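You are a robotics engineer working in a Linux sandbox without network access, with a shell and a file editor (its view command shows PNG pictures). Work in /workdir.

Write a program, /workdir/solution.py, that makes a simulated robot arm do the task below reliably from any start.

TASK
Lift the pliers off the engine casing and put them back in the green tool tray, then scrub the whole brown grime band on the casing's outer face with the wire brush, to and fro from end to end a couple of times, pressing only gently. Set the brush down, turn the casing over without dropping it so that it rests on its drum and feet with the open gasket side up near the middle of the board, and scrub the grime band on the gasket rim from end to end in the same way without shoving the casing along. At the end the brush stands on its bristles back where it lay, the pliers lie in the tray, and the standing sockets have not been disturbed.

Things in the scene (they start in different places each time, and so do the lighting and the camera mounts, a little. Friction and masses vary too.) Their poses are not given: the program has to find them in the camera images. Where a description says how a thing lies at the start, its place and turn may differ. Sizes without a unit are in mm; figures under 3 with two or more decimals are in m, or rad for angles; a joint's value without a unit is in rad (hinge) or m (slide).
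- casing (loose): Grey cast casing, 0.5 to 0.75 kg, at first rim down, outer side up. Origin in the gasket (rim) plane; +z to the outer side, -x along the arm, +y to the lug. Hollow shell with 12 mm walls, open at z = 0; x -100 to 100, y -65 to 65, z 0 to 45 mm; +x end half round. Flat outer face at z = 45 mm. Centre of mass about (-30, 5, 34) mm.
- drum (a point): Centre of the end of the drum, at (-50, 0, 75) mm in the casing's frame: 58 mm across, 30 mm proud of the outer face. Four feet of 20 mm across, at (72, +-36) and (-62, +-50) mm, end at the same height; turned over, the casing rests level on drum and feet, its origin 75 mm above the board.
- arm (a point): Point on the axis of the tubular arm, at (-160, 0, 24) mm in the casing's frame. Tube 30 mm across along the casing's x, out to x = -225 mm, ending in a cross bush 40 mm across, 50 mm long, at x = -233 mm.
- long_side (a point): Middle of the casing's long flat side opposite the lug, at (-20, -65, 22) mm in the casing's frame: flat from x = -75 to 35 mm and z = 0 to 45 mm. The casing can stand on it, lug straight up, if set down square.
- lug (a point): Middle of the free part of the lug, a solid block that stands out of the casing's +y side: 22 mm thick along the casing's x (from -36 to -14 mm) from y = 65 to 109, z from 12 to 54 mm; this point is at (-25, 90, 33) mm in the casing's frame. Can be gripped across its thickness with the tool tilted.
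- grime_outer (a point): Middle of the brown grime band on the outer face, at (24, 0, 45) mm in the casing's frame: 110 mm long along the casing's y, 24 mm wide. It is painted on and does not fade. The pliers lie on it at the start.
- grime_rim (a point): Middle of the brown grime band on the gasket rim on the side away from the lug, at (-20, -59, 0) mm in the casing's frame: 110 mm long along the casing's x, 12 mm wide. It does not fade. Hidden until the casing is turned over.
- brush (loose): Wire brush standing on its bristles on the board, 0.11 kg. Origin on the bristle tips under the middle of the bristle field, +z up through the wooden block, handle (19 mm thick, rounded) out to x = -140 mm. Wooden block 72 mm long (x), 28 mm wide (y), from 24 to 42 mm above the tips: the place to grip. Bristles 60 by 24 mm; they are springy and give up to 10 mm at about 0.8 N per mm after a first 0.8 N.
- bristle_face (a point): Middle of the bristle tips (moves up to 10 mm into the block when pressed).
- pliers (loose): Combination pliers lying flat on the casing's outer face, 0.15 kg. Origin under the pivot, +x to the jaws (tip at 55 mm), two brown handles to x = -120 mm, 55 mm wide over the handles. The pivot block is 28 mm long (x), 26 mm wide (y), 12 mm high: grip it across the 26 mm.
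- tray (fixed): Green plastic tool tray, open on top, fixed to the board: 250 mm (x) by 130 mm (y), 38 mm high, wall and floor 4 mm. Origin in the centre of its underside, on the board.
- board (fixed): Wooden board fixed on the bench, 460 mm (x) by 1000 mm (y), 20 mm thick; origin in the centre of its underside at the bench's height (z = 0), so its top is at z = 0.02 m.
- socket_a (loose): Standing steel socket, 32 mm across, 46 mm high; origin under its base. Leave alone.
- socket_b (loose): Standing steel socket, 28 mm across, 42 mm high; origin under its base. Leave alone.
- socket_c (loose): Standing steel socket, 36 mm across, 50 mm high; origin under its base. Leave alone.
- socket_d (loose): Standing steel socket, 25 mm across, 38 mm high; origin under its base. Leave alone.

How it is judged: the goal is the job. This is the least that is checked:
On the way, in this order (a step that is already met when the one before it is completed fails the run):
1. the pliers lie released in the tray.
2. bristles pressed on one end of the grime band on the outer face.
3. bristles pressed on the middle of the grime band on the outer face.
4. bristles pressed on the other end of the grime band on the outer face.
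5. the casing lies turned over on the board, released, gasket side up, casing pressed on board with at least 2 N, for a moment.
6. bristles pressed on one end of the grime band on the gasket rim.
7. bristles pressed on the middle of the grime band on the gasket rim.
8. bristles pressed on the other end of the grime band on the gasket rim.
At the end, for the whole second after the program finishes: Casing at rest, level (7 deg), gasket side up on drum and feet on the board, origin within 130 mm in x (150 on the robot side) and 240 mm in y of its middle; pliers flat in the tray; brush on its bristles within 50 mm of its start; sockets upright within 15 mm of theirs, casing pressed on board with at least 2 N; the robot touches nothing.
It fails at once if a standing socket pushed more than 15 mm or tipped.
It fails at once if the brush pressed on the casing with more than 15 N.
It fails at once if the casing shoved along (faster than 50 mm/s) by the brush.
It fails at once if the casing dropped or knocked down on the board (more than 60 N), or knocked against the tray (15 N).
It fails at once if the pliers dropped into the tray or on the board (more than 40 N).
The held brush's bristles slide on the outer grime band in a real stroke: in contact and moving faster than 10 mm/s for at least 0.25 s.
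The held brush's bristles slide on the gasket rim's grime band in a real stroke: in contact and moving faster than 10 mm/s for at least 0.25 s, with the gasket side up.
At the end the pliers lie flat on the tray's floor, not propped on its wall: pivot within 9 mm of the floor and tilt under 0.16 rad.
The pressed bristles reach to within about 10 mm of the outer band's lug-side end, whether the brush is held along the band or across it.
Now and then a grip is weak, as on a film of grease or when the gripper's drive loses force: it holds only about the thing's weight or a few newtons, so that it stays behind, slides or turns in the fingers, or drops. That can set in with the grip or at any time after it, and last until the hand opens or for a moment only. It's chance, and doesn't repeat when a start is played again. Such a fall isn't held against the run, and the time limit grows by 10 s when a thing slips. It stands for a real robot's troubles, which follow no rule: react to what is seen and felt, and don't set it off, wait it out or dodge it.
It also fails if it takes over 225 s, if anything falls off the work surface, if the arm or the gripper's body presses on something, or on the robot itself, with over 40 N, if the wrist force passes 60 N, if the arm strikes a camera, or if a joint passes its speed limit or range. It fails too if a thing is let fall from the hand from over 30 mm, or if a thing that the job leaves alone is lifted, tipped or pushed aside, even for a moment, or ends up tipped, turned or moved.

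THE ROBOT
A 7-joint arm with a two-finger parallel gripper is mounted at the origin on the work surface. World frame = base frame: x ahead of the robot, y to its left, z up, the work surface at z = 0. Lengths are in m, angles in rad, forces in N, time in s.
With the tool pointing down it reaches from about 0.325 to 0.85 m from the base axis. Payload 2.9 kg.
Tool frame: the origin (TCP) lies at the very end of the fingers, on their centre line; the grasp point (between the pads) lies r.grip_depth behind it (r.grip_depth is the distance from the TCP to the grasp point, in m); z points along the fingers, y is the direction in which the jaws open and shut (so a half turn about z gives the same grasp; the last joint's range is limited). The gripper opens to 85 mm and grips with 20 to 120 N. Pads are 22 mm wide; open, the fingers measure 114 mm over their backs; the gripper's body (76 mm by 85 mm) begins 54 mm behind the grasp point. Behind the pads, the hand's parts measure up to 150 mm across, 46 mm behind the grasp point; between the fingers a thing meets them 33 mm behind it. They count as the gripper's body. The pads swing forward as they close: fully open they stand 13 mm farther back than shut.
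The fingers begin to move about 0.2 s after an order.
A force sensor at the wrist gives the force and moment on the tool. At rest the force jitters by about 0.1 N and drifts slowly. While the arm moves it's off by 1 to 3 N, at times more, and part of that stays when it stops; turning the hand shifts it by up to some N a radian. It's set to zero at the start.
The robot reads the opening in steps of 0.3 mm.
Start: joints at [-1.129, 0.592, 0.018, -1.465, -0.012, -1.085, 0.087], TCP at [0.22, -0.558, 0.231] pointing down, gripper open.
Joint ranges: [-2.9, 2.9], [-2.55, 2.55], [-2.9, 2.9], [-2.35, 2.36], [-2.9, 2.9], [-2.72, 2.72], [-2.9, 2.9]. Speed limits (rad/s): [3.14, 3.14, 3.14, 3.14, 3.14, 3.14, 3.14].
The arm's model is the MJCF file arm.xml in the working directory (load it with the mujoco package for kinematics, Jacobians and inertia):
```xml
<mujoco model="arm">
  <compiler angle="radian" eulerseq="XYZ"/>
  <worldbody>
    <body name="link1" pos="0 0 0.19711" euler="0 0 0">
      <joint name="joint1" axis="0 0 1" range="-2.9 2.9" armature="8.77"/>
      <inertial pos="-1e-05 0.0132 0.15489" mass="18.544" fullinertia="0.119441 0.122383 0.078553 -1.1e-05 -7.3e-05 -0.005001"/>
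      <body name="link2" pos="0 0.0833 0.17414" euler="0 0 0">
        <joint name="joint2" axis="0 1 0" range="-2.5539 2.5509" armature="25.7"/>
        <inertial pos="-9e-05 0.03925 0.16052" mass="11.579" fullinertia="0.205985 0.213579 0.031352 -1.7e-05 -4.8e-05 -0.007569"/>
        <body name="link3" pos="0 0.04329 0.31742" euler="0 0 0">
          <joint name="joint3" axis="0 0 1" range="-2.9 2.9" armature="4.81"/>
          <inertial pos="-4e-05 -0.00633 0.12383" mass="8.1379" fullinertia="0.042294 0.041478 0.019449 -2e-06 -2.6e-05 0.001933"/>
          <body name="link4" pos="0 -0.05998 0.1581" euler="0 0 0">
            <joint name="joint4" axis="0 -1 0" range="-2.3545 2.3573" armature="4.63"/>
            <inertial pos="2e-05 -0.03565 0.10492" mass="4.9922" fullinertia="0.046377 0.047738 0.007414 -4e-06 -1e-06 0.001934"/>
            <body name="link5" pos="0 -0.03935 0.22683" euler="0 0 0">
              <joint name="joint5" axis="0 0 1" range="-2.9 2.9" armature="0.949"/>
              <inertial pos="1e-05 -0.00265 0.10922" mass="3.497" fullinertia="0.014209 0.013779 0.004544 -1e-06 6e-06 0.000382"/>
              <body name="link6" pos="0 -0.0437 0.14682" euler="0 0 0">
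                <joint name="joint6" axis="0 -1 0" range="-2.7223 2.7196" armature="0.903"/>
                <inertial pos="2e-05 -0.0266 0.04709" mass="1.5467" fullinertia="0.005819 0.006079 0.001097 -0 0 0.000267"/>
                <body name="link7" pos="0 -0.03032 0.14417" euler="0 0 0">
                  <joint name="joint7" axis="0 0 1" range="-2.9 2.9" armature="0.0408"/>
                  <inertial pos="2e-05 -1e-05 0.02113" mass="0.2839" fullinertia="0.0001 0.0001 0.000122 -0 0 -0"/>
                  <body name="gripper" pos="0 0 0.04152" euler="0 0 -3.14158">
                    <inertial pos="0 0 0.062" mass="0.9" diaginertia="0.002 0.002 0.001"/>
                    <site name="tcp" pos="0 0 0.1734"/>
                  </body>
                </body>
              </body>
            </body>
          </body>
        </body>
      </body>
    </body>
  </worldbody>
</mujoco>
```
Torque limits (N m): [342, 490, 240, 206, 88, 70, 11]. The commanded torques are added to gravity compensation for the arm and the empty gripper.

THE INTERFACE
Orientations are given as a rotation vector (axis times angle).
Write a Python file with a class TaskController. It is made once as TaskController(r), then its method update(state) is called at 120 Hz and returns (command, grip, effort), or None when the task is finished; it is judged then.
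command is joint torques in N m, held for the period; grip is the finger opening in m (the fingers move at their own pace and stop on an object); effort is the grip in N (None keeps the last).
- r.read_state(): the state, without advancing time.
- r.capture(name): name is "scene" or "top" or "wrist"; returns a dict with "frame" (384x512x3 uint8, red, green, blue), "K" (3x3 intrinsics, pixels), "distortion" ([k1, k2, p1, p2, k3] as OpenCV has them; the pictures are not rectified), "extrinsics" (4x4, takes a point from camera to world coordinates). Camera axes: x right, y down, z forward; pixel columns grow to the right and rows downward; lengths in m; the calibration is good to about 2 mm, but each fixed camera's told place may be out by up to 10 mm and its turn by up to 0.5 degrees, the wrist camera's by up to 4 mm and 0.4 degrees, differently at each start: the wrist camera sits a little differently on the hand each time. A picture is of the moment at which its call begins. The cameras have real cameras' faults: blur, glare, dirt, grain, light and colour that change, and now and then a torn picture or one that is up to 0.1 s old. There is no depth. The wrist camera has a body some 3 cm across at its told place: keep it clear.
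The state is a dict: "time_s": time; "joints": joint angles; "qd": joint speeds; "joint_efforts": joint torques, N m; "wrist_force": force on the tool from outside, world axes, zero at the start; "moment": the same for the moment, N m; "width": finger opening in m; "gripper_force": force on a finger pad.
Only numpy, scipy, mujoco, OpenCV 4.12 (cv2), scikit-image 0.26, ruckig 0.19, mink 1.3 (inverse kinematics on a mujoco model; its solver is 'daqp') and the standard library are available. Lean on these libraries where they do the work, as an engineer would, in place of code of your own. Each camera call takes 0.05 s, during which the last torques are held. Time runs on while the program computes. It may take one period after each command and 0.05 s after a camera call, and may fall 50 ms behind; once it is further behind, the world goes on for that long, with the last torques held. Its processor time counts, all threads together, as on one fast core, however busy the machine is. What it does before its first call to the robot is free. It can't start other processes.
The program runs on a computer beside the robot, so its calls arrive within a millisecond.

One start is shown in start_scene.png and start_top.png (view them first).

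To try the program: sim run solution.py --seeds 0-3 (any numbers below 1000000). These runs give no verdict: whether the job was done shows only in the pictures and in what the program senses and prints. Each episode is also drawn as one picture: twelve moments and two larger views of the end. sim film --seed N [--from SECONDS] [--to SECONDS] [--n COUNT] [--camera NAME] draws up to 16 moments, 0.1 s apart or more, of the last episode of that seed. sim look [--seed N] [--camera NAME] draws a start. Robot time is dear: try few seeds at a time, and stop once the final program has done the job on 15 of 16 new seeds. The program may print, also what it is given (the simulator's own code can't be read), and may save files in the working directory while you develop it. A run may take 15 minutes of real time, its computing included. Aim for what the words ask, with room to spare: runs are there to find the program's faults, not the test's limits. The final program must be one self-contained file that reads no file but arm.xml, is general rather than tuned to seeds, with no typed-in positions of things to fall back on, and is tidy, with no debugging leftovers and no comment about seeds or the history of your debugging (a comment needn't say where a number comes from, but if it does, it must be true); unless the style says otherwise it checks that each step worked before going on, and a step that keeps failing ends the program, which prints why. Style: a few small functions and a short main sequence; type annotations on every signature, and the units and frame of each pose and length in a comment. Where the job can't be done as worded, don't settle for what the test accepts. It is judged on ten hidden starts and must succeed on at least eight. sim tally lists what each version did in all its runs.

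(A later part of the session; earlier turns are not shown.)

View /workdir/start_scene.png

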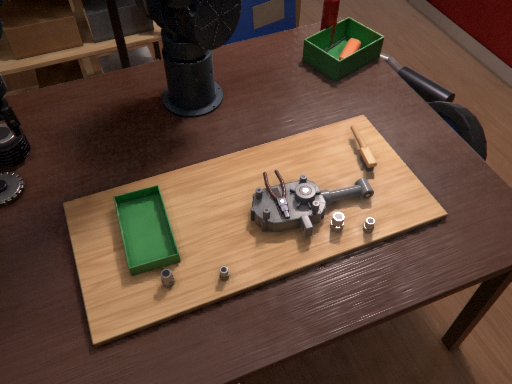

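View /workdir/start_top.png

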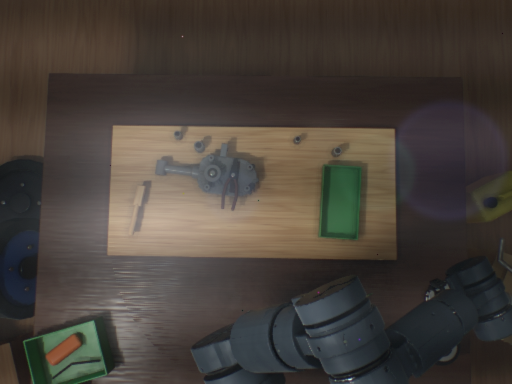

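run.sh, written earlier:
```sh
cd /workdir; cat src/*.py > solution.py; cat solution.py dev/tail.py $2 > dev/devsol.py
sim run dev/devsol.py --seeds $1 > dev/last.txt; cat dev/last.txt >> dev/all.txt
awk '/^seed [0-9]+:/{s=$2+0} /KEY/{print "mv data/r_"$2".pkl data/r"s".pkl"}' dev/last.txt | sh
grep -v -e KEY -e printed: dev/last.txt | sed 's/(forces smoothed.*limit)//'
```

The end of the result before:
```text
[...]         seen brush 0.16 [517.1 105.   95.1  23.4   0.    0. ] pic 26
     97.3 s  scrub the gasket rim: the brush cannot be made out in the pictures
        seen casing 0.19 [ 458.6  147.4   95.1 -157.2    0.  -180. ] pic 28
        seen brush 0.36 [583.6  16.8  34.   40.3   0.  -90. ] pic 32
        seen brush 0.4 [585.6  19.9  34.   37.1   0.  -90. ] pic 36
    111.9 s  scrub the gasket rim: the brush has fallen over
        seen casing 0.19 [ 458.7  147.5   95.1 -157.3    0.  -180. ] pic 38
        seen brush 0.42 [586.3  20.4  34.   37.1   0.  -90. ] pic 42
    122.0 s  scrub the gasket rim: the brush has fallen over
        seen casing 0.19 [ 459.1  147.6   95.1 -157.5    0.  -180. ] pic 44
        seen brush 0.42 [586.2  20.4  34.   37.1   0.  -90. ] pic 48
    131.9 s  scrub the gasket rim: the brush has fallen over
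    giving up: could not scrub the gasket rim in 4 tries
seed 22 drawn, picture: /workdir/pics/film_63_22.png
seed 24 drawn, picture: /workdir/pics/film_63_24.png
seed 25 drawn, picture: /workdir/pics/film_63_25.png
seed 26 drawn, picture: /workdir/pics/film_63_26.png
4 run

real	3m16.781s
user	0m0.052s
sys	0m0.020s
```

```bash
cd /workdir; mkdir -p data/d; cp data/r{22,24,25,26}.pkl data/d; cat > dev/m8.py <<'E'
from vz import *
ims=[]
for s,k in ((26,23),(24,29),(24,31),(26,21)):
    log,V,found,cell=run(s);w=[f[1] for f in found if f[3]==k][-1];g=lambda a:np.dstack([(a*255).astype('u1')]*3)
    ims+=[draw(V[k-2],[(CASING,w)],1),g(V[k-2].shades['grey']),draw(V[k-1],[(CASING,w)],1),g(V[k-1].shades['grey'])]
grid(ims,4,'pics/m.png')
E
python dev/m8.py
```

View /workdir/pics/m.png

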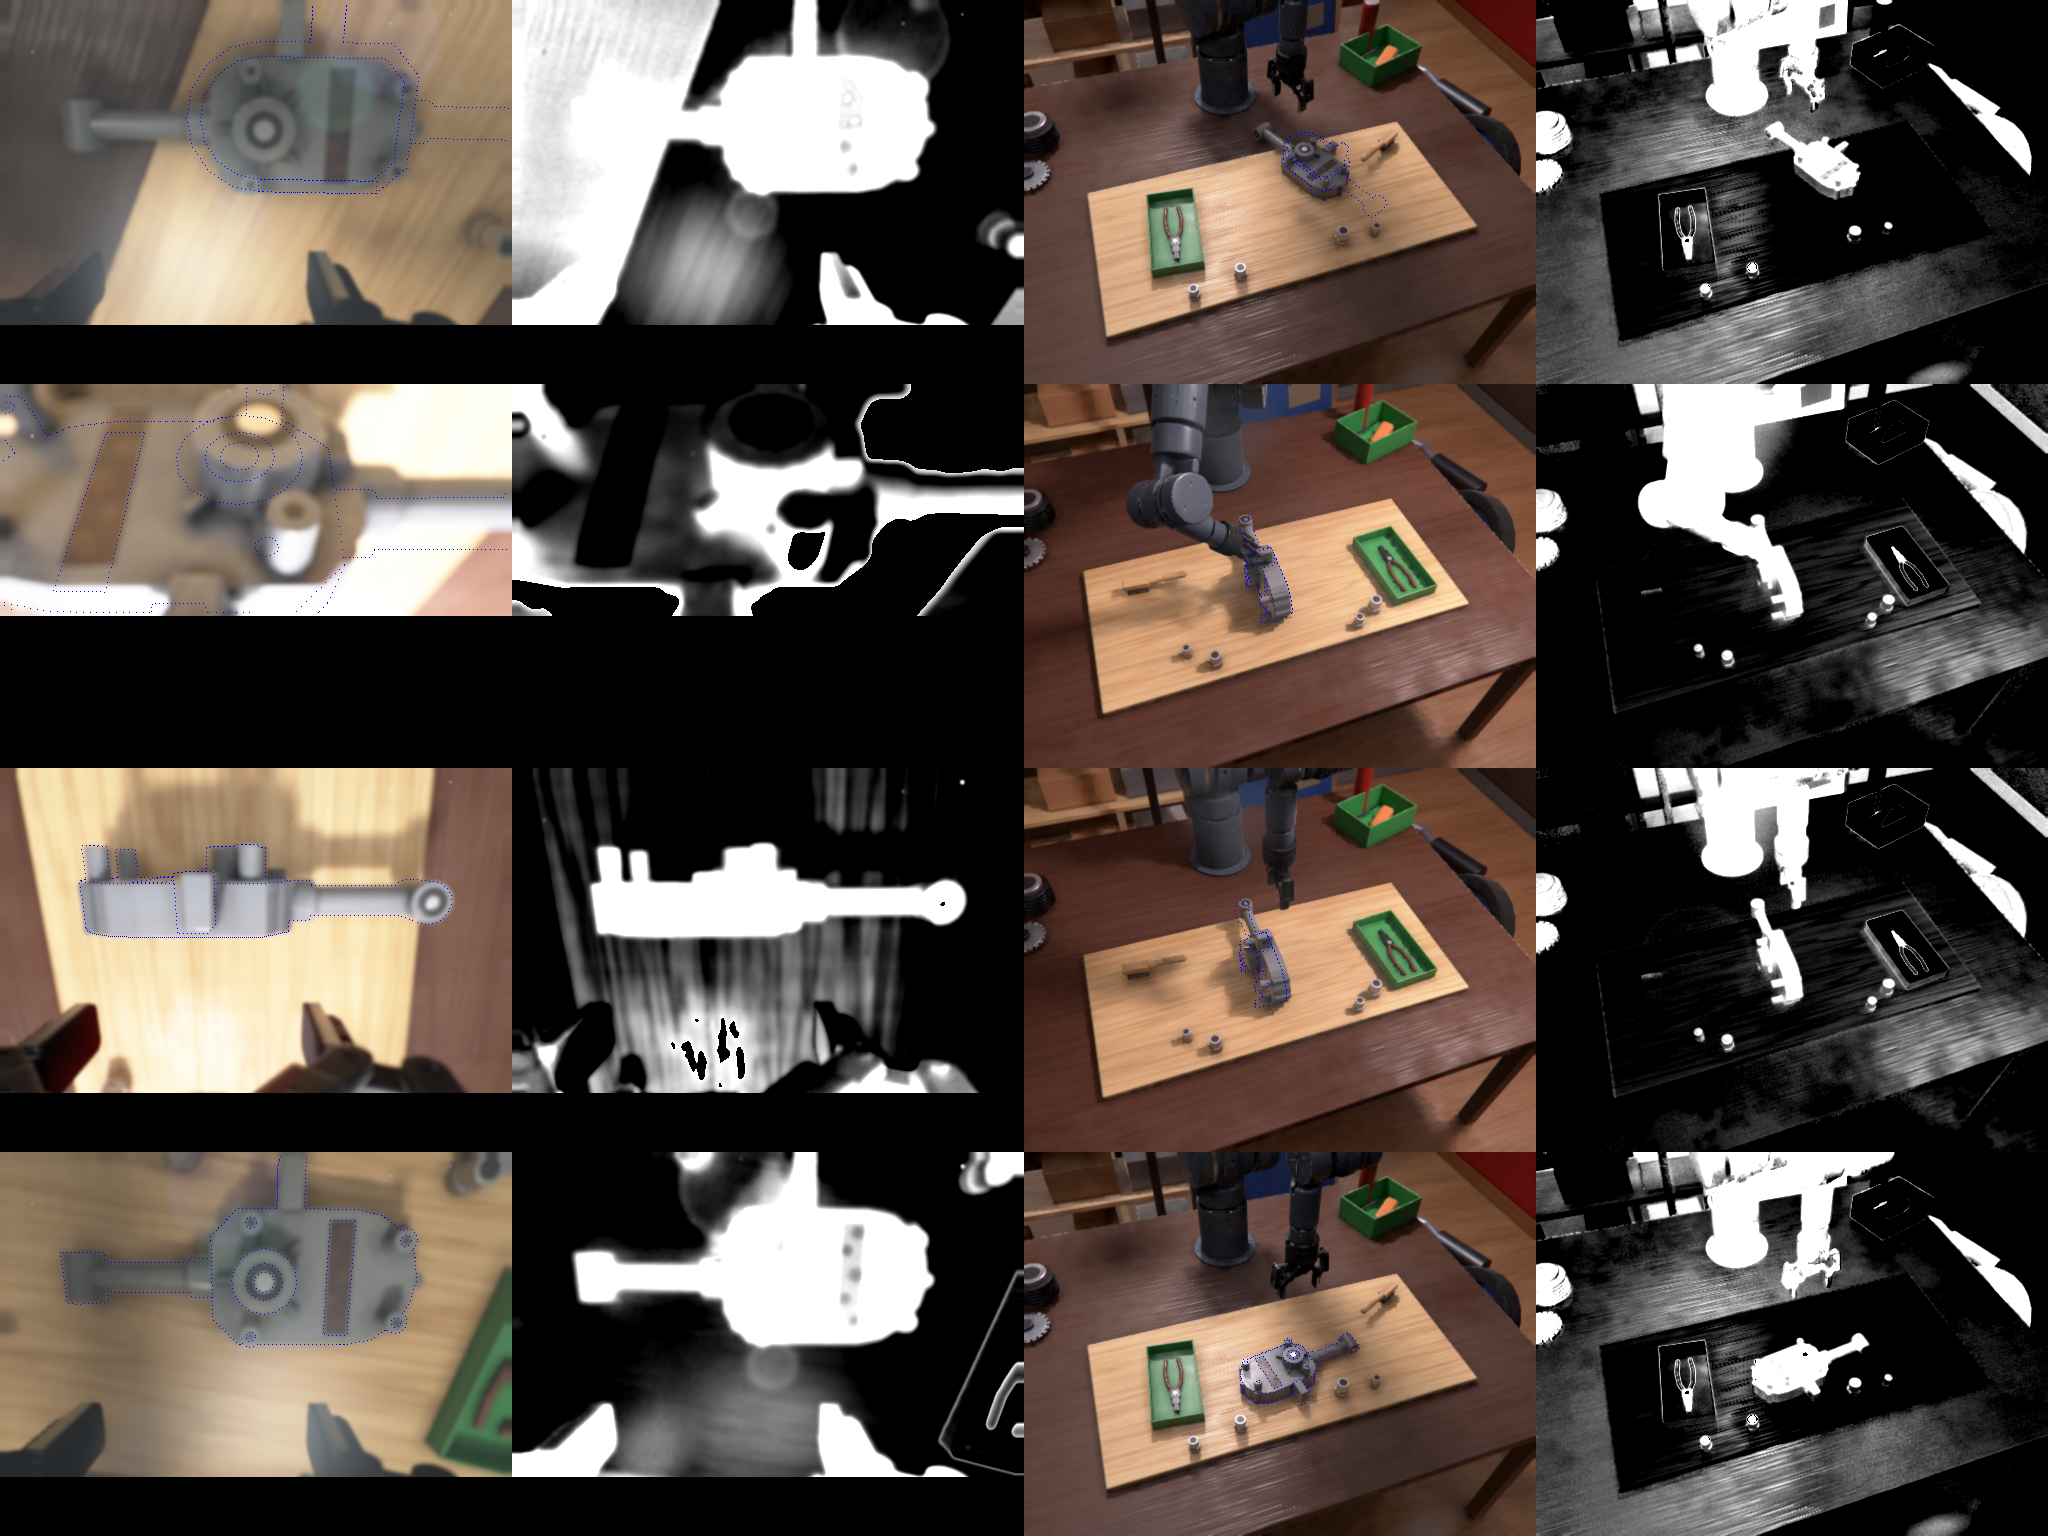

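```bash
cd /workdir; PYTHONPATH=dev python - <<'E'
from ed import *
ed('src/20_vision.py','''*= 2.5
''','''*= 2.5
    profiles[:, [0, -1]] = 0  # what lies beyond the reach counts for nothing
''')
f='src/40_cell.py'
ed(f,cut(f,'        rough = search(CASING','def look_around'),'''        found = fit(CASING, cell.casing, views, 0.004)
        if found.score < 0.33:
            rough = search(CASING, [CASING.resting(roll) for roll in CASING_RESTS], views, cell.on_board(), 4)
            found = best([found, fit(CASING, rough.where, views, 0.004)])
        cell.casing = found.where
        if np.linalg.norm(apply(cell.casing, CASING_MIDDLE) - middle) < 0.04:
            break
    trusted(CASING, found, 0.22)


''','fixed + wide, cell.on_board())','fixed + wide, cell.on_board(), 3)')
ed('src/60_casing.py','best(on_its_edge(guess, 0.008) for guess in [expected, *guesses[:6]])','best([on_its_edge(expected, 0.002), *(on_its_edge(guess, 0.007) for guess in guesses[:8])])','np.linspace(-0.6, 0.6, 11)','np.linspace(-0.6, 0.6, 13)','rough.where, 0.004)))','rough.where, 0.003)))')
f='src/50_jobs.py'
ed(f,cut(f,'def regrip_brush','    arm.held = None'),'''def regrip_brush(cell: Cell, hold: Frame, middle: Pose) -> Steps:
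    """Grip the brush afresh on the band, after drawing it to near the `middle`, where it cannot overbalance."""
    arm = cell.arm
    offset = (arm.pose - middle)[:2]
    yield from arm.move(np.r_[middle[:2] + offset / max(np.hypot(*offset) / 0.02, 1), arm.pose[2:]], STROKE_SPEED)
''','''    yield from arm.move(at_height(arm.pose, height))
    view''','''    yield from arm.move(at_height(arm.pose, middle[2]))
    view''','hold, middle[2])','hold, middle)','[view], 0.008, SLIDING','[view], 0.012, SLIDING','hold), [view]))','hold), [view], 0.003), 0.14)')
ed('dev/m5.py',"[bc]","[cd]","@frame(LUG,roll=.05)@frame(-LUG)","","not(n=='wrist' and l['held'])","not(n=='wrist' and 0<l['held']<.023)")
E
python dev/m5.py | grep ' .* '; cat > dev/m9.py <<'E'
from vz import *
from multiprocessing import Pool
def one(f):
    log,pics,found,c=pickle.load(open(f,'rb'));cell=Cell.__new__(Cell);vars(cell).update(c);o=f+' '
    for n,w,sc,k in found:
        if n=='casing' and k>7 and abs(w[2,1]*w[2,2])<1e-7:
            V=[View(n,cs,cell.mounts,o) for n,cs,o,t in pics[k-2:k]]
            R=[fit(CASING,search(CASING,[CASING.resting(r)],V,cell.on_board(),4).where,V,.004) for r in CASING_RESTS]
            o+=f'| {round(stance_of(w)[3],1)}: '+' '.join(f'{r.evidence:.0f}/{r.score*100:.0f}' for r in R)+' '
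    return o
for o in Pool(4).map(one,sorted(glob.glob('data/[bd]/r*.pkl'))): print(o)
E
python dev/m9.py
```

```text
data/c/r1.pkl -2.2 92.9 88.8 180.6 180.8 183.9 179.2 1799220453.36
data/c/r11.pkl -0.3 93.1 88.6 179.9 188.3 180.0 188.0 1799220460.33
data/c/r6.pkl -0.3 90.8 180.6 178.7 1799220468.57
data/c/r8.pkl 2.2 92.0 180.7 182.2 185.0 178.9 1799220459.08
data/d/r22.pkl 92.1 1799220466.53
data/d/r24.pkl 90.7 177.3 1799220474.02
data/d/r25.pkl 90.9 176.4 1799220447.49
data/b/r0.pkl | 0.0: 324/49 38/15 59/17 86/20 | 1.6: 28/14 204/40 81/23 41/15 | 3.1: 73/19 44/17 86/20 261/41 
data/b/r10.pkl | 0.0: 340/50 39/16 72/18 104/22 | 1.6: 43/16 226/44 95/25 69/18 | 3.1: 109/23 64/19 89/20 309/47 
data/b/r2.pkl | 0.0: 310/47 58/19 70/18 87/20 | 1.6: 46/16 220/42 77/22 43/15 | 3.1: 77/19 61/18 60/17 311/47 
data/b/r3.pkl | 0.0: 335/50 33/15 60/17 118/24 | 1.6: 23/13 212/41 108/26 36/15 | 3.1: 100/22 69/20 91/20 294/45 
data/b/r4.pkl | 0.0: 335/50 37/16 65/18 107/23 | 1.6: 40/15 250/47 103/23 35/14 | 3.1: 110/23 55/18 97/21 308/47 
data/b/r5.pkl | 0.0: 330/50 55/17 69/18 105/22 | 1.6: 39/15 213/42 85/23 53/16 | 3.1: 112/24 70/20 113/23 294/45 
data/b/r6.pkl 
data/b/r7.pkl | 0.0: 284/44 50/17 70/18 87/20 | 0.0: 288/44 42/16 68/18 95/22 | 1.6: 38/15 198/40 93/26 59/18 | 3.1: 77/19 36/15 86/20 265/41 
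data/b/r8.pkl 
data/b/r9.pkl | 0.0: 328/49 55/16 46/15 94/21 | 0.0: 304/46 42/16 60/17 94/21 | 1.6: 30/14 208/41 107/27 55/17 | 3.1: 78/19 51/18 79/19 274/42 
data/d/r22.pkl | 0.0: 277/42 51/17 75/19 109/22 | 0.0: 305/47 43/16 85/20 97/21 | 0.0: 276/47 45/17 54/17 93/22 | 0.0: 301/46 39/16 86/20 98/22 | 1.6: 39/15 206/41 117/29 37/14 | 3.1: 73/19 86/20 94/21 258/40 
data/d/r24.pkl | 0.0: 227/37 42/16 59/17 94/21 | 0.0: 236/38 41/16 44/15 93/21 | 0.0: 208/37 50/17 44/17 96/22 | 0.0: 240/39 58/18 43/15 93/22 | 1.6: 21/13 129/30 86/25 46/15 | 3.1: 83/20 65/18 107/22 249/39 
data/d/r25.pkl | 0.0: 299/46 41/15 93/20 95/21 | 0.0: 302/46 38/15 83/19 95/21 | 0.0: 303/46 49/17 55/16 119/24 | 0.0: 277/46 40/16 46/16 103/23 | 0.0: 300/46 49/17 51/16 116/24 | 1.6: 23/13 222/43 118/28 50/16 | 3.1: 99/22 73/19 95/21 277/43 
data/d/r26.pkl | 0.0: 299/45 38/16 59/16 83/19 | 3.1: 279/44 26/13 48/16 84/21 | 3.1: 269/44 39/15 40/15 82/20 | 3.1: 278/45 42/15 43/15 87/21 | 3.1: 278/45 42/15 43/15 89/21 | 3.1: 278/45 36/15 45/16 89/21
```

```bash
cd /workdir; PYTHONPATH=dev python - <<'E'
from ed import *
f='src/50_jobs.py'
ed(f,cut(f,'    """Grip the brush afresh on','    arm.held = None'),'''    """Grip the brush afresh on the band, first drawing it toward the `middle` if it would overbalance."""
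    arm = cell.arm
    ahead = np.r_[in_hand(arm, hold)[:2, 0], 0, 0, 0, 0]
    if (overhang := (middle - arm.pose) @ ahead - 0.025) > 0:
        yield from arm.move(arm.pose + overhang * ahead, STROKE_SPEED)
''',cut(f,'    seen = trusted(BRUSH','    yield from arm.move(np.r_[(seen'),'''    fits = [fit(BRUSH, in_hand(arm, hold) @ frame((slid, 0, 0)), [view], 0.006, SLIDING) for slid in (0, -0.012, 0.012)]
    seen = trusted(BRUSH, max(fits, key=lambda found: found.score))
''','''    home = tool_pose(cell.brush_home @ hold)
''','''    home = tool_pose(cell.brush_home @ hold)
    home[3] = within_twist(home)
''')
ed('src/00_head.py','def tool_pose','''def within_twist(pose: Pose) -> float:
    """The pose's yaw (rad), cut back to what the last joint can do."""
    return float(np.clip(pose[3], neutral_yaw(pose) - 2.55, neutral_yaw(pose) + 2.55))


def tool_pose''')
f='src/40_cell.py'
ed(f,'np.clip(yaw, neutral_yaw(pose) - 2.55, neutral_yaw(pose) + 2.55)','within_twist(pose)',cut(f,'    cell.sockets = [fit','    for view in views'),'''    sockets = [fit(SOCKET, guess, views, 0.003, rounds=1)
               for guess in islice(candidates(SOCKET, SOCKET.resting(), views, area, 1), 6)]
    cell.sockets = [found.where for rank, found in enumerate(sockets) if rank < 4 or found.score > 0.17]
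''')
ed('src/35_hand.py','''effort)
        yield
''','''effort)
        yield
    if not arm.firm():
        raise Setback("the grip is weak")
''')
f='src/60_casing.py'
ed(f,cut(f,'        # Lying flat','            yield from release'),'''        stance = yield from settled_stance(cell, hold, roll)
        if stance[3] == roll:
''','def roll_casing','''def settled_stance(cell: Cell, hold: Frame, roll: float) -> Steps:
    """The held casing's stance; its roll is given as exactly `roll` (rad) if it is near enough to let go."""
    expected = in_hand(cell.arm, hold)
    excess = cell.arm.pose[2] - (CASING.resting(roll) @ hold)[2, 3]
    if roll != QUARTER and excess < 0.003:  # with the lug this low it lies flat
        return np.r_[stance_of(expected)[:3], roll, 0]
    stance = held_stance(expected, [(yield from snap(cell)), (yield from snap(cell, "scene"))])
    least, most = {0: (-1, 0.025), QUARTER: (-0.05, 0.08), np.pi: (-0.025, 1)}[roll]
    return np.r_[stance[:3], roll, 0] if least < stance[3] - roll < most else stance


def roll_casing''',cut(f,'        for path, speed in ((line','        yield from lower'),'''        for path in (line(arm.pose, poses[0]), poses):
            if (yield from carry(arm, path, 0.12, jolt(arm, 8.0))):
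                raise Setback("the casing met something")
        yield from lower(arm, floor[2] + 0.01, empty - 1.0, 0.025)
''')
E
(echo "STROKES=2;LAST='rim';SALT=1;INJ={'pliers':[('weak',.3,2)],'brush':[('weak',6,9)],'rim':[('weak',6,9)],'casing':[('weak',0,1),('weak',0,3),('drop',1,4)]}
Arm.firm=lambda s:True"; cat dev/inj_base.py) > dev/inj.py
time sh dev/run.sh 26-29 dev/inj.py | grep -v -e 'pic [57]$'
```

```text
seed 26: ran (158.7 s, 9.77 s of it while the program computed)
  peaks : {'wrist_N': 19.67, 'joint_speed': 0.64}
        seen brush 0.29 [423.6 410.2  20.  115.6   0.    0. ] pic 11
     17.6 s  find the things: done
        INJECT pliers weak 24.6
        WEAK 25.05 0.0255
        weak over 29.37 0.026
        seen pliers 0.27 [ 588.1 -296.1   24.    -8.8    0.     0. ] pic 14
     32.2 s  put the pliers in the tray: done
        INJECT brush weak 44.2
        WEAK 44.64 0.0278
        weak over 48.11 0.0273
        WEAK 48.19 0.0278
        weak over 48.26 0.0273
        WEAK 48.31 0.0278
        weak over 48.56 0.0273
        WEAK 48.76 0.0276
        weak over 49.0 0.027
        WEAK 49.19 0.0276
     49.6 s  scrub the outer face: it slipped out of the fingers
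        weak over 49.59 0.0031
        seen casing 0.41 [615.4 -27.6  20.1 -81.4   0.    0. ] pic 16
        seen brush 0.35 [ 590.5  -57.8   65.1 -167.4    0.     0. ] pic 20
        seen brush 0.26 [425.3 409.3  20.  111.9   0.    0. ] pic 24
     73.8 s  scrub the outer face: done
        seen casing 0.45 [615.6 -27.4  20.1 -81.4   0.    0. ] pic 26
        plan [ 0.607  0.032 -1.42   0.     0.01 ] [0.48 0.09 0.15 0.   0.01] traction 1.0 tool z [ 0.   -0.17 -0.98] x [ 0.    0.98 -0.17]
        INJECT casing weak 82.5
        WEAK 82.47 0.0216
        weak over 82.71 0.0208
        WEAK 82.72 0.0216
        seen casing 0.46 [541.  102.1  22.7   8.4   0.    2.3] pic 28
        weak over 86.96 0.0221
        seen casing 0.43 [538.9 101.3  20.1   8.8   0.    0. ] pic 30
        plan [0.48  0.092 0.153 0.    0.   ] [0.489 0.033 0.153 1.571 0.   ] traction 0.6 tool z [-0.   -0.42 -0.91] x [ 0.   -0.91  0.42]
        INJECT casing weak 97.3
        WEAK 97.63 0.0213
        seen casing 0.29 [545.6  59.2  82.9   8.4  -0.   76.2] pic 32
        seen casing 0.25 [548.1  45.8  85.6   7.6  -0.   91.2] pic 34
        weak over 104.67 0.0221
        seen casing 0.41 [546.6  46.4  85.    8.8   0.   90. ] pic 36
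        plan [0.493 0.003 0.153 1.571 0.   ] [ 0.502 -0.057  0.153  3.142  0.   ] traction 0.6 tool z [ 0.   -0.71  0.71] x [ 0.   -0.71 -0.71]
        INJECT casing drop 119.0
        WEAK 119.25 0.0221
        weak over 119.58 0.02
        seen casing 0.39 [ 562.   -47.9   95.4    8.1    0.  -179.5] pic 38
        seen casing 0.41 [562.  -47.4  95.1   8.7   0.  180. ] pic 40
    122.9 s  turn the casing over: done
        INJECT rim weak 133.6
        WEAK 134.11 0.0278
    137.1 s  the brush slipped; gripping it afresh
        weak over 137.49 0.0273
        WEAK 137.51 0.0278
        weak over 137.54 0.0273
        WEAK 137.57 0.0278
        weak over 137.61 0.0273
        WEAK 137.62 0.0278
        weak over 137.68 0.0273
        WEAK 137.69 0.0278
        weak over 137.8 0.0283
        seen brush 0.3 [497.2   2.   95.1   8.9   0.    0. ] pic 41
        seen brush 0.26 [422.9 412.   20.  113.5   0.    0. ] pic 45
    156.0 s  scrub the gasket rim: done
seed 27: ran (139.69 s, 6.03 s of it while the program computed)
  peaks : {'wrist_N': 18.9, 'joint_speed': 0.63}
        seen brush 0.34 [479.8 393.1  20.  -79.2   0.    0. ] pic 11
     17.6 s  find the things: done
        INJECT pliers weak 23.5
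        WEAK 23.96 0.0255
        weak over 29.32 0.026
        seen pliers 0.31 [ 475.7 -375.6   24.   176.8    0.     0. ] pic 14
     32.1 s  put the pliers in the tray: done
        INJECT brush weak 44.9
        WEAK 45.48 0.0276
     47.9 s  the brush slipped; gripping it afresh
        weak over 48.18 0.0273
        WEAK 48.21 0.0278
        weak over 48.25 0.0273
        WEAK 48.27 0.0278
        weak over 48.58 0.0273
        seen brush 0.37 [638.4 -27.4  65.1 159.2   0.    0. ] pic 15
        seen brush 0.34 [479.8 393.7  20.  -80.    0.    0. ] pic 19
     67.4 s  scrub the outer face: done
        seen casing 0.41 [600.5 -38.1  20.1  68.4   0.    0. ] pic 21
        plan [ 0.578 -0.094  1.194  0.     0.01 ] [0.42  0.149 0.408 0.    0.01 ] traction 1.0 tool z [-0.   -0.17 -0.98] x [ 0.   -0.98  0.17]
        INJECT casing weak 75.7
        WEAK 76.14 0.0213
        seen casing 0.4 [476.3 170.6  19.6  23.    0.   -0.4] pic 23
        weak over 79.37 0.0221
        seen casing 0.45 [475.6 171.3  20.1  23.3   0.    0. ] pic 25
        plan [0.421 0.148 0.406 0.    0.   ] [0.46  0.055 0.406 1.571 0.   ] traction 1.0 tool z [-0.   -0.71 -0.71] x [ 0.   -0.71  0.71]
        INJECT casing weak 87.7
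        WEAK 87.35 0.0216
        weak over 87.88 0.0205
        WEAK 87.91 0.0213
        seen casing 0.33 [501.  112.   86.2  23.2  -0.   92.1] pic 27
        weak over 92.47 0.0221
        seen casing 0.38 [501.4 112.8  85.   23.1  -0.   90. ] pic 29
        plan [0.46  0.057 0.403 1.571 0.   ] [ 0.499 -0.035  0.403  3.142  0.   ] traction 1.0 tool z [ 0.   -0.71  0.71] x [ 0.   -0.71 -0.71]
        INJECT casing drop 105.6
        WEAK 105.83 0.0221
        weak over 106.16 0.0208
        seen casing 0.35 [ 553.7   -9.6   95.3   23.2    0.  -179.5] pic 31
        seen casing 0.41 [553.5  -8.6  95.1  23.1   0.  180. ] pic 33
    110.1 s  turn the casing over: done
        INJECT rim weak 123.2
        WEAK 123.79 0.0276
        weak over 131.16 0.0281
        seen brush 0.33 [480.3 392.4  20.  -79.3   0.    0. ] pic 37
    137.1 s  scrub the gasket rim: done
seed 28: ran (162.02 s, 13.28 s of it while the program computed)
  peaks : {'wrist_N': 29.75, 'joint_speed': 0.64}
        seen brush 0.31 [471.5 423.8  20.  -19.    0.    0. ] pic 11
     17.4 s  find the things: done
        INJECT pliers weak 25.8
        WEAK 26.28 0.0255
        weak over 31.36 0.026
        seen pliers 0.29 [ 653.3 -292.3   24.    -3.8    0.     0. ] pic 14
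     34.2 s  put the pliers in the tray: done
        INJECT brush weak 47.2
        WEAK 47.77 0.0276
        weak over 56.38 0.0281
        seen brush 0.28 [472.2 423.7  20.  -18.8   0.    0. ] pic 18
     62.7 s  scrub the outer face: done
        seen casing 0.4 [545.7 138.6  20.1 -43.4   0.    0. ] pic 20
        plan [ 0.502  0.18  -0.758  0.     0.01 ] [0.421 0.211 0.028 0.    0.01 ] traction 1.0 tool z [-0.   -0.17 -0.98] x [ 0.   -0.98  0.17]
        INJECT casing weak 73.8
        WEAK 73.35 0.0216
        weak over 73.76 0.0205
        WEAK 74.45 0.0213
        seen casing 0.36 [480.3 214.3  20.    1.7  -0.   -0.1] pic 22
        weak over 76.07 0.0221
        seen casing 0.39 [480.8 215.1  20.1   1.8   0.    0. ] pic 24
        plan [0.421 0.213 0.032 0.    0.   ] [0.424 0.113 0.032 1.571 0.   ] traction 1.0 tool z [-0.   -0.71 -0.71] x [ 0.   -0.71  0.71]
        INJECT casing weak 83.6
        WEAK 83.82 0.0216
        weak over 88.42 0.0213
        WEAK 88.54 0.0216
        weak over 88.83 0.0208
        seen casing 0.28 [482.6 151.4  85.5   1.6   0.   90.8] pic 26
        seen casing 0.37 [483.5 151.   85.    1.9   0.   90. ] pic 28
        plan [0.425 0.114 0.033 1.571 0.   ] [0.428 0.014 0.033 3.142 0.   ] traction 1.0 tool z [ 0.   -0.71  0.71] x [ 0.   -0.71 -0.71]
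        INJECT casing drop 99.8
        WEAK 100.03 0.0221
        weak over 100.35 0.0211
        seen casing 0.41 [487.8  17.4  95.1   2.3   0.  180. ] pic 30
    106.8 s  turn the casing over: done
        INJECT rim weak 119.2
        WEAK 119.79 0.0276
    123.5 s  scrub the gasket rim: it slipped out of the fingers
        weak over 123.55 0.0
        seen casing 0.4 [487.9  17.4  95.1   2.4   0.  180. ] pic 32
        seen brush 0.32 [ 442.9  116.4   20.  -151.3    0.     0. ] pic 36
    136.5 s  scrub the gasket rim: the fingers met something on their way in
        seen casing 0.4 [487.9  17.4  95.1   2.3   0.  180. ] pic 38
        seen brush 0.36 [ 442.6  116.1   20.  -150.6    0.     0. ] pic 42
    148.3 s  scrub the gasket rim: the fingers met something on their way in
        seen casing 0.4 [487.9  17.4  95.1   2.4   0.  180. ] pic 44
        seen brush 0.36 [ 442.6  116.1   20.  -150.5    0.     0. ] pic 48
    160.3 s  scrub the gasket rim: the fingers met something on their way in
    giving up: could not scrub the gasket rim in 4 tries
seed 29: ran (148.47 s, 31.15 s of it while the program computed)
  peaks : {'wrist_N': 3.68, 'joint_speed': 0.64}
        seen brush 0.18 [ 541.8 -480.    20.    -7.1    0.     0. ] pic 11
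     17.5 s  find the things: the brush cannot be made out in the pictures
        seen casing 0.43 [590.   28.4  20.1  53.    0.    0. ] pic 16
        seen casing 0.42 [590.2  28.4  20.1  53.    0.    0. ] pic 18
        seen tray 0.6 [ 520.  -369.2   20.   171.     0.     0. ] pic 18
        seen pliers 0.31 [603.6  38.7  65.  142.4   0.    0. ] pic 18
        seen brush 0.18 [ 542.1 -479.9   20.    -6.9    0.     0. ] pic 22
     35.6 s  find the things: the brush cannot be made out in the pictures
        seen casing 0.43 [589.8  28.2  20.1  52.9   0.    0. ] pic 27
        seen casing 0.42 [590.2  28.3  20.1  53.    0.    0. ] pic 29
        seen tray 0.6 [ 520.1 -369.2   20.   171.     0.     0. ] pic 29
        seen pliers 0.31 [603.7  38.5  65.  142.2   0.    0. ] pic 29
        seen brush 0.18 [ 541.8 -480.1   20.    -6.8    0.     0. ] pic 33
     53.6 s  find the things: the brush cannot be made out in the pictures
        seen casing 0.43 [589.8  28.2  20.1  53.    0.    0. ] pic 38
        seen casing 0.43 [590.2  28.4  20.1  53.    0.    0. ] pic 40
        seen tray 0.6 [ 520.1 -369.2   20.   171.     0.     0. ] pic 40
        seen pliers 0.31 [603.7  38.8  65.  142.3   0.    0. ] pic 40
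        seen brush 0.2 [ 440.1 -473.    20.   173.2    0.     0. ] pic 44
     71.9 s  find the things: done
        INJECT pliers weak 78.7
        WEAK 79.12 0.0255
        weak over 85.44 0.026
        seen pliers 0.31 [ 487.5 -362.6   24.   171.7    0.     0. ] pic 47
     88.2 s  put the pliers in the tray: done
     92.0 s  scrub the outer face: the fingers closed to 0 mm, not 28 mm
        seen casing 0.45 [590.1  28.5  20.1  53.    0.    0. ] pic 49
        seen brush 0.34 [ 569.4 -456.2   25.5    2.1    3.6  115.3] pic 53
        seen brush 0.3 [ 456.4 -486.    52.5  176.5   -1.1  175.9] pic 57
    109.1 s  scrub the outer face: the brush has fallen over
        seen casing 0.45 [590.1  28.5  20.1  53.    0.    0. ] pic 59
        seen brush 0.35 [ 588.2 -457.8   27.6    2.1    4.3  121.6] pic 63
        seen brush 0.23 [ 541.3 -485.6   64.1   -9.5   -5.6  175.7] pic 67
    126.4 s  scrub the outer face: the brush has fallen over
        seen casing 0.45 [590.1  28.5  20.1  53.    0.    0. ] pic 69
        seen brush 0.34 [ 590.9 -457.4   25.9    2.     4.8  119.4] pic 73
        seen brush 0.21 [ 543.4 -489.4   62.5   -8.6    0.   180. ] pic 77
    143.1 s  scrub the outer face: the brush has fallen over
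    giving up: could not scrub the outer face in 4 tries
seed 26 drawn, picture: /workdir/pics/film_67_26.png
seed 27 drawn, picture: /workdir/pics/film_67_27.png
seed 28 drawn, picture: /workdir/pics/film_67_28.png
seed 29 drawn, picture: /workdir/pics/film_67_29.png
4 run

real	3m26.358s
user	0m0.054s
sys	0m0.023s
```

```bash
cd /workdir; mkdir -p data/e; cp data/r{26,27,28,29}.pkl data/e; python dev/pl.py 28 115 124; python - <<'E'
import sys;sys.path.insert(0,'dev')
from vz import *
log,V,found,cell=run(29);ims=[draw(V[i],[],1) for i in (0,1,2,4)]
log,V,found,cell=run(28);ims+=[draw(V[i],[(BRUSH,cell.brush)],1) for i in range(32,36)]
grid(ims,4,'pics/m.png')
E
```

View /workdir/pics/m.png

View /workdir/pics/pl0.png

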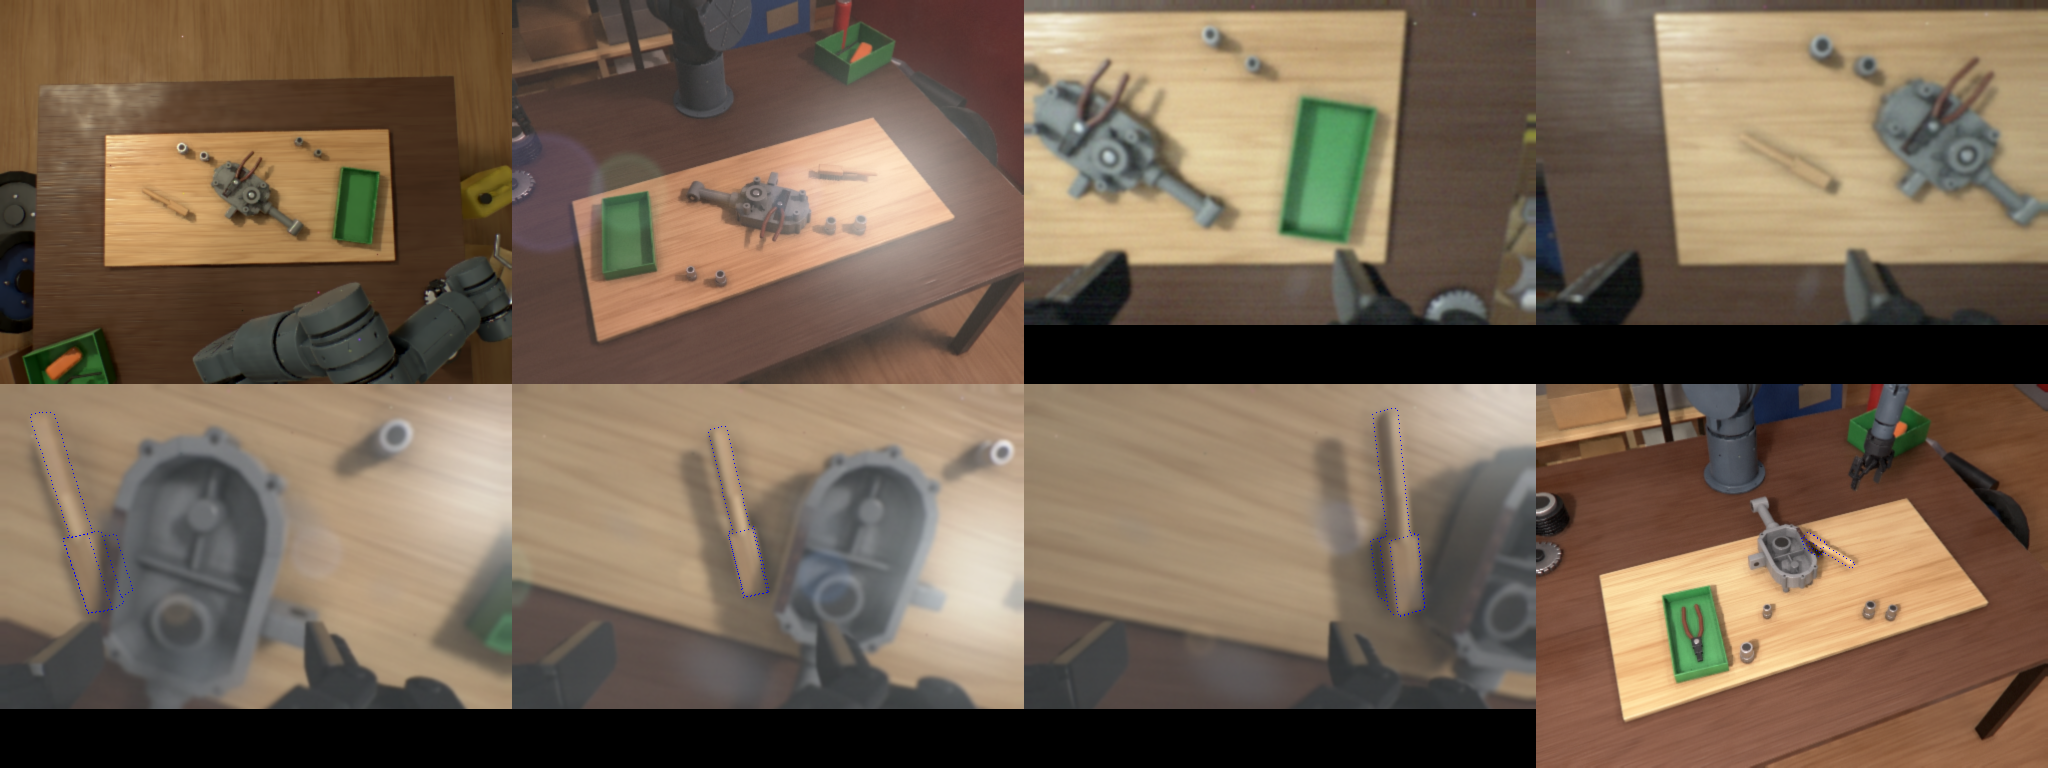

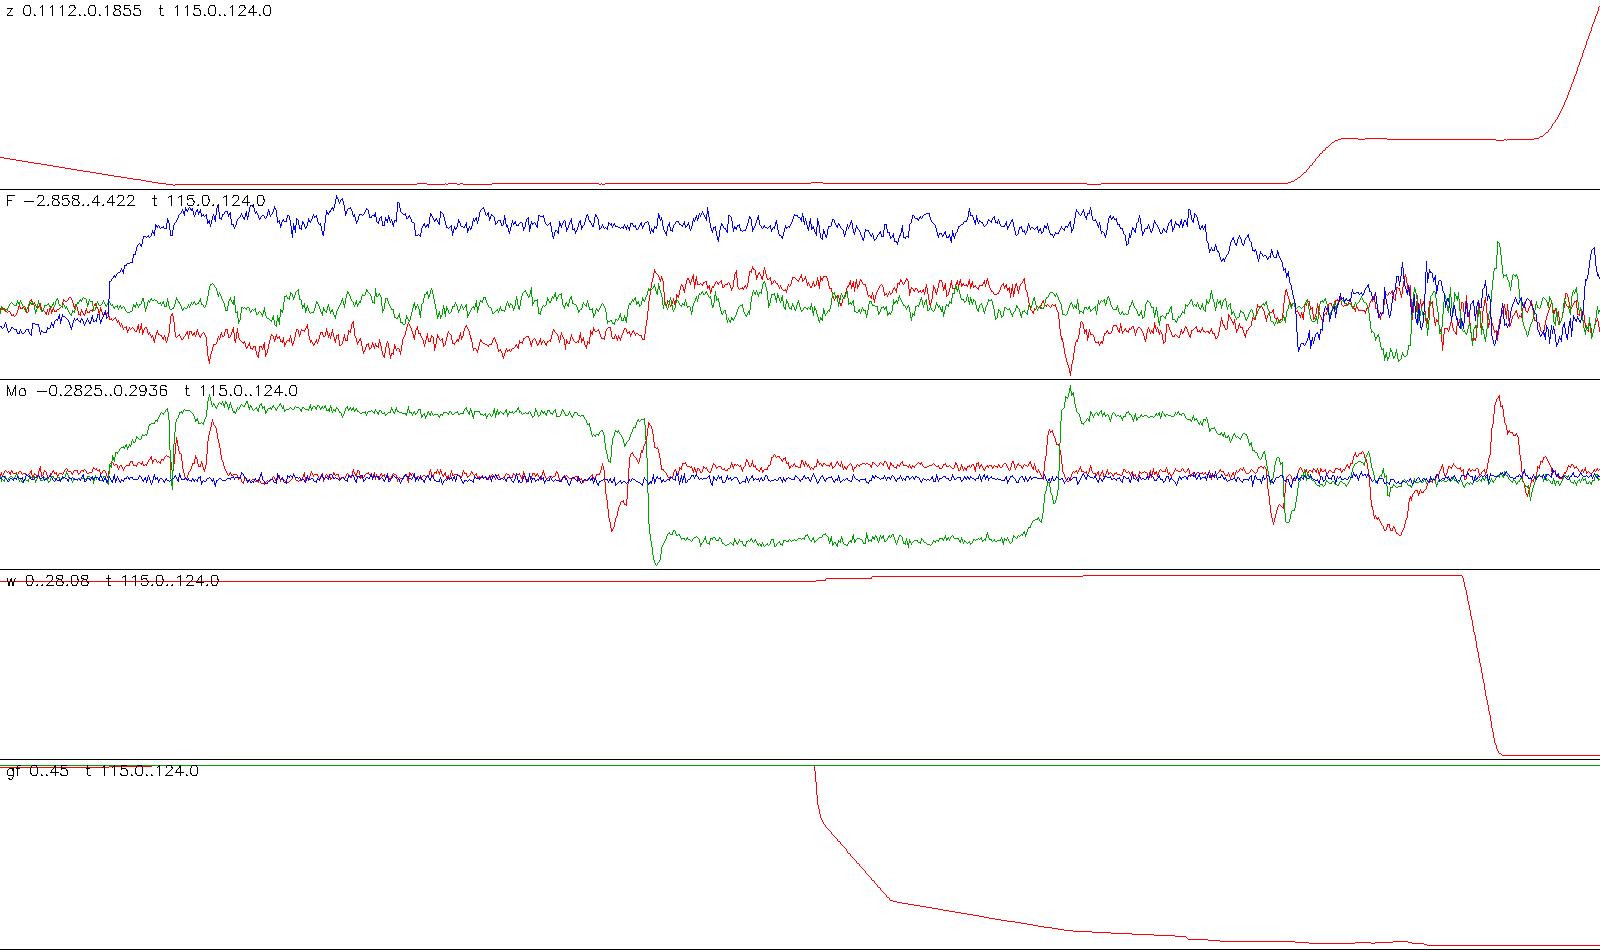

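```bash
cd /workdir; PYTHONPATH=dev python - <<'E'
from ed import *
f='src/20_vision.py'
ed(f,'''        self.shades["wood"] =''','''        self.shades["new"] = 1 - (cv2.morphologyEx(on_board + 2 * taken, cv2.MORPH_GRADIENT, margin) > 0).astype("f")
        self.shades["wood"] =''','''    profiles[shades == "bristle"] *= 2.5
''','''    if "new" in view.shades:  # the outlines of known things are not the brush's
        profiles *= sample(view.shades["new"], pixels)
    profiles[shades == "bristle"] *= 2.5
''')
f='src/40_cell.py'
ed(f,cut(f,'    for view in views:\n        view.single_out','def find_casing'),'''    yield from seek_brush(cell, views, area)


def seek_brush(cell: Cell, views: list[View], area: Array) -> Steps:
    """Take a close look at the likeliest places in the map cells `area` until the brush is plainly at one."""
    for view in views:
        view.single_out_brush(cell.board, cell.things(CASING, TRAY, PLIERS, SOCKET))
    sightings: list[Sighting] = []
    while len(sightings) < 3 and not any(found.score > 0.24 for found in sightings):
        cell.brush = search(BRUSH, [BRUSH.resting()], views, area, 6).where
        area = area & away_from(cell.cloud(BRUSH), 0.08)
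        sightings.append((yield from sight_brush(cell, False, views)))
    cell.brush = cell.brush_home = trusted(BRUSH, best(sightings))


''','def find_brush','def sight_brush','"""Find the brush near','"""A Sighting of the brush near','''        cell.brush = trusted(BRUSH, found)
        if np.hypot(*(apply(cell.brush, BRUSH.corners) - apply(before, BRUSH.corners)).T[:2]).max() < 0.06:
            return
''','''        cell.brush = found.where
        if displacement(BRUSH, before, cell.brush) < 0.05:
            break
    return found
''','np.hypot(*(apply(cell.pliers, PLIERS.corners) - apply(before, PLIERS.corners)).T[:2]).max()','displacement(PLIERS, before, cell.pliers)','def propped','''def displacement(shape: Shape, before: Frame, after: Frame) -> float:
    """The farthest (m) that any corner of a thing has moved, seen from above."""
    return float(np.hypot(*(apply(after, shape.corners) - apply(before, shape.corners)).T[:2]).max())


def propped''')
f='src/50_jobs.py'
ed(f,'yield from find_brush(cell, dropped=True)','cell.brush = trusted(BRUSH, (yield from sight_brush(cell, dropped=True)))','yield from find_brush(cell, dropped=False)','cell.brush = trusted(BRUSH, (yield from sight_brush(cell, dropped=False)))',
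'''arm.pose[2]
    if (yield from carry(arm, line(arm.pose, at_height(arm.pose, height)), 0.25,''','''arm.pose[2]
    height = max(height, start + 0.033)  # the fingers are then clear of a thing that stayed behind
    if (yield from carry(arm, line(arm.pose, at_height(arm.pose, height)), 0.25,''',
cut(f,'    strokes, slips, way','def brush_band'),'''    firm = yield from lower(arm, floor, press.force)
    if arm.pose[2] > middle[2] + 0.004:
        return  # the brush hangs askew: it has to be put down and taken up again

    def slipping() -> bool:
        return not arm.firm() or arm.wrench(18)[2] < press.force - 1.3 or np.linalg.norm(arm.wrench()[:3]) > 9

    stops, slips = deque([1, -1] * ROUND_TRIPS + [0]), 0  # places along the band, in units of STROKE
    while stops:
        if not firm:
            if (slips := slips + 1) > 3:
                raise Setback("the brush keeps slipping")
            print(f"{arm.state['time_s']:5.1f} s  the brush slipped; gripping it afresh")
            yield from regrip_brush(cell, hold, middle)
            yield from lower(arm, floor, press.force)
            if stops[0]:
                stops.appendleft(-stops[0])
        yield from arm.wait(0.15)
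        stroke = line(arm.pose, at_height(middle + stops[0] * reach, arm.pose[2]))
        if firm := not (yield from carry(arm, stroke, STROKE_SPEED, slipping, press)) and arm.pose[2] > floor:
            stops.popleft()
    cell.scrubbed.add(band.name)


def brush_grip(cell: Cell) -> tuple[Pose, float]:
    """Grip pose and thickness (m): on the block or, if the brush has fallen where that is hemmed in, the handle."""
    grips = [(handiest(from_above(cell.brush, point), cell.arm.pose), size)
             for point, size in [(BRUSH_GRIP, BRUSH_SIZE), *HANDLE_GRIPS]]
    if displacement(BRUSH, cell.brush_home, cell.brush) < 0.03:
        return grips[0]
    obstacles = cKDTree(cell.cloud(CASING, TRAY, SOCKET))
    return max(grips, key=lambda grip: min(obstacles.query(apply(tool_frame(grip[0]), HAND.cloud))[0].min(), 0.008))


''','    press = Press((yield from steady_force(arm)) + PRESS, 0.001, 0.0015)','    press, floor = Press((yield from steady_force(arm)) + PRESS, 0.001, 0.0015), middle[2] - 0.006',
cut(f,'STROKE, STROKE_SPEED','\n\n'),'STROKE, STROKE_SPEED, ROUND_TRIPS = 0.048, 0.045, 2  # m each way from the band\'s middle, m/s',
'HANDLE = 0.125','HANDLE_GRIPS = [((x, 0.0, 0.02), 0.019) for x in (-0.06, -0.085, -0.11)]  # TCP in the brush\'s frame (m), m\nHANDLE = 0.125',
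'    grip = handiest(from_above(cell.brush, BRUSH_GRIP), arm.pose)\n','    grip, size = brush_grip(cell)\n','grip, BRUSH_SIZE, BRUSH_EFFORT','grip, size, BRUSH_EFFORT','''        if band.name not in cell.scrubbed:
            yield''','''        if band.name not in cell.scrubbed and size == BRUSH_SIZE:
            yield''','the brush had turned in the fingers','the brush had to be put down for a better grip')
s=open('dev/m6.py').read()
s=s[:s.index('    for a,b,c in W')]+'''    r=search(BRUSH,[BRUSH.resting()],VV[:7],area,6);r2=search(BRUSH,[BRUSH.resting()],VV[:7],area&away_from(apply(r.where,BRUSH.cloud),.08),6)
    return [*ps(r.where)[[0,1,3]],r.evidence,r2.evidence,int(1e3*np.linalg.norm(r.where[:3,3]-tr[:3,3])),100*fit(BRUSH,tr,VV,.004).score,100*fit(BRUSH,tr,VV[7:],.004).score]
F=sorted(glob.glob('data/[b-z]/r*.pkl'));res=np.array(Pool(4).map(one,F))
for f,r in zip(F,res): print(f.ljust(16),r.round(0))
'''
open('dev/m6.py','w').write(s)
E
python dev/m6.py
```

```text
data/b/r0.pkl    [ 425. -252.   76.   76.   36.    2.   32.   30.]
data/b/r10.pkl   [ 430.  402. -140.   79.   19.    0.   38.   37.]
data/b/r2.pkl    [ 446. -446. -164.   68.   19.    3.   32.   32.]
data/b/r3.pkl    [ 479. -394.  -37.   95.   47.    1.   39.   37.]
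data/b/r4.pkl    [ 454.  416. -158.   64.   33.    1.   39.   40.]
data/b/r5.pkl    [ 501. -275.  -40.   82.   42.    1.   36.   35.]
data/b/r6.pkl    [ 377. -332. -125.   53.   24.    3.   37.   40.]
data/b/r7.pkl    [472. 372. -75. 135.  66.   0.  45.  43.]
data/b/r8.pkl    [ 569. -417.   34.   66.   42.    0.   33.   34.]
data/b/r9.pkl    [ 381. -198.   74.   80.   39.    0.   36.   33.]
data/c/r1.pkl    [ 532.  370. -105.   60.   58.    2.   33.   33.]
data/c/r11.pkl   [573. 286. -69. 113.  39.   1.  46.  46.]
data/c/r12.pkl   [584. 393.   1. 110.  42.   0.  41.  40.]
data/c/r13.pkl   [551. 350.  20.  92.  27.   0.  38.  37.]
data/c/r14.pkl   [ 399.  443. -114.   94.   28.    0.   41.   39.]
data/c/r15.pkl   [446. 390. -30.  77.  56.   1.  38.  36.]
data/c/r16.pkl   [535. 301. -60. 103.  46.   0.  42.  40.]
data/c/r17.pkl   [572. 350.   2. 102.  28.   0.  36.  33.]
data/c/r18.pkl   [499. 273. -46.  58.  16.   0.  28.  29.]
data/c/r19.pkl   [527. 400.   0. 121.  41.   1.  45.  44.]
data/c/r20.pkl   [ 420. -342.  101.   38.   40.  113.   35.   36.]
data/c/r21.pkl   [ 509. -369.  -71.   92.   29.    2.   35.   34.]
data/c/r22.pkl   [572. 430. 104.  62.  16.  12.  39.  43.]
data/c/r23.pkl   [ 487.  375. -126.  103.   33.    1.   38.   35.]
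data/c/r6.pkl    [ 376. -333. -128.   57.   24.    3.   37.   38.]
data/c/r8.pkl    [ 569. -417.   34.   63.   42.    0.   33.   33.]
data/d/r22.pkl   [572. 430. 104.  62.  16.   9.  38.  40.]
data/d/r24.pkl   [ 455. -359.  -91.   61.   20.    9.   31.   32.]
data/d/r25.pkl   [ 510. -333. -120.   84.   24.    1.   36.   34.]
data/d/r26.pkl   [424. 407. 114.  59.  35.   2.  29.  27.]
data/e/r26.pkl   [424. 408. 114.  59.  38.   2.  29.  27.]
data/e/r27.pkl   [480. 393. -78.  67.  65.   0.  33.  32.]
data/e/r28.pkl   [472. 424. -20.  73.  31.   0.  29.  25.]
data/e/r29.pkl   [ 464. -468.  172.   18.   81.   36.   13.   15.]
```

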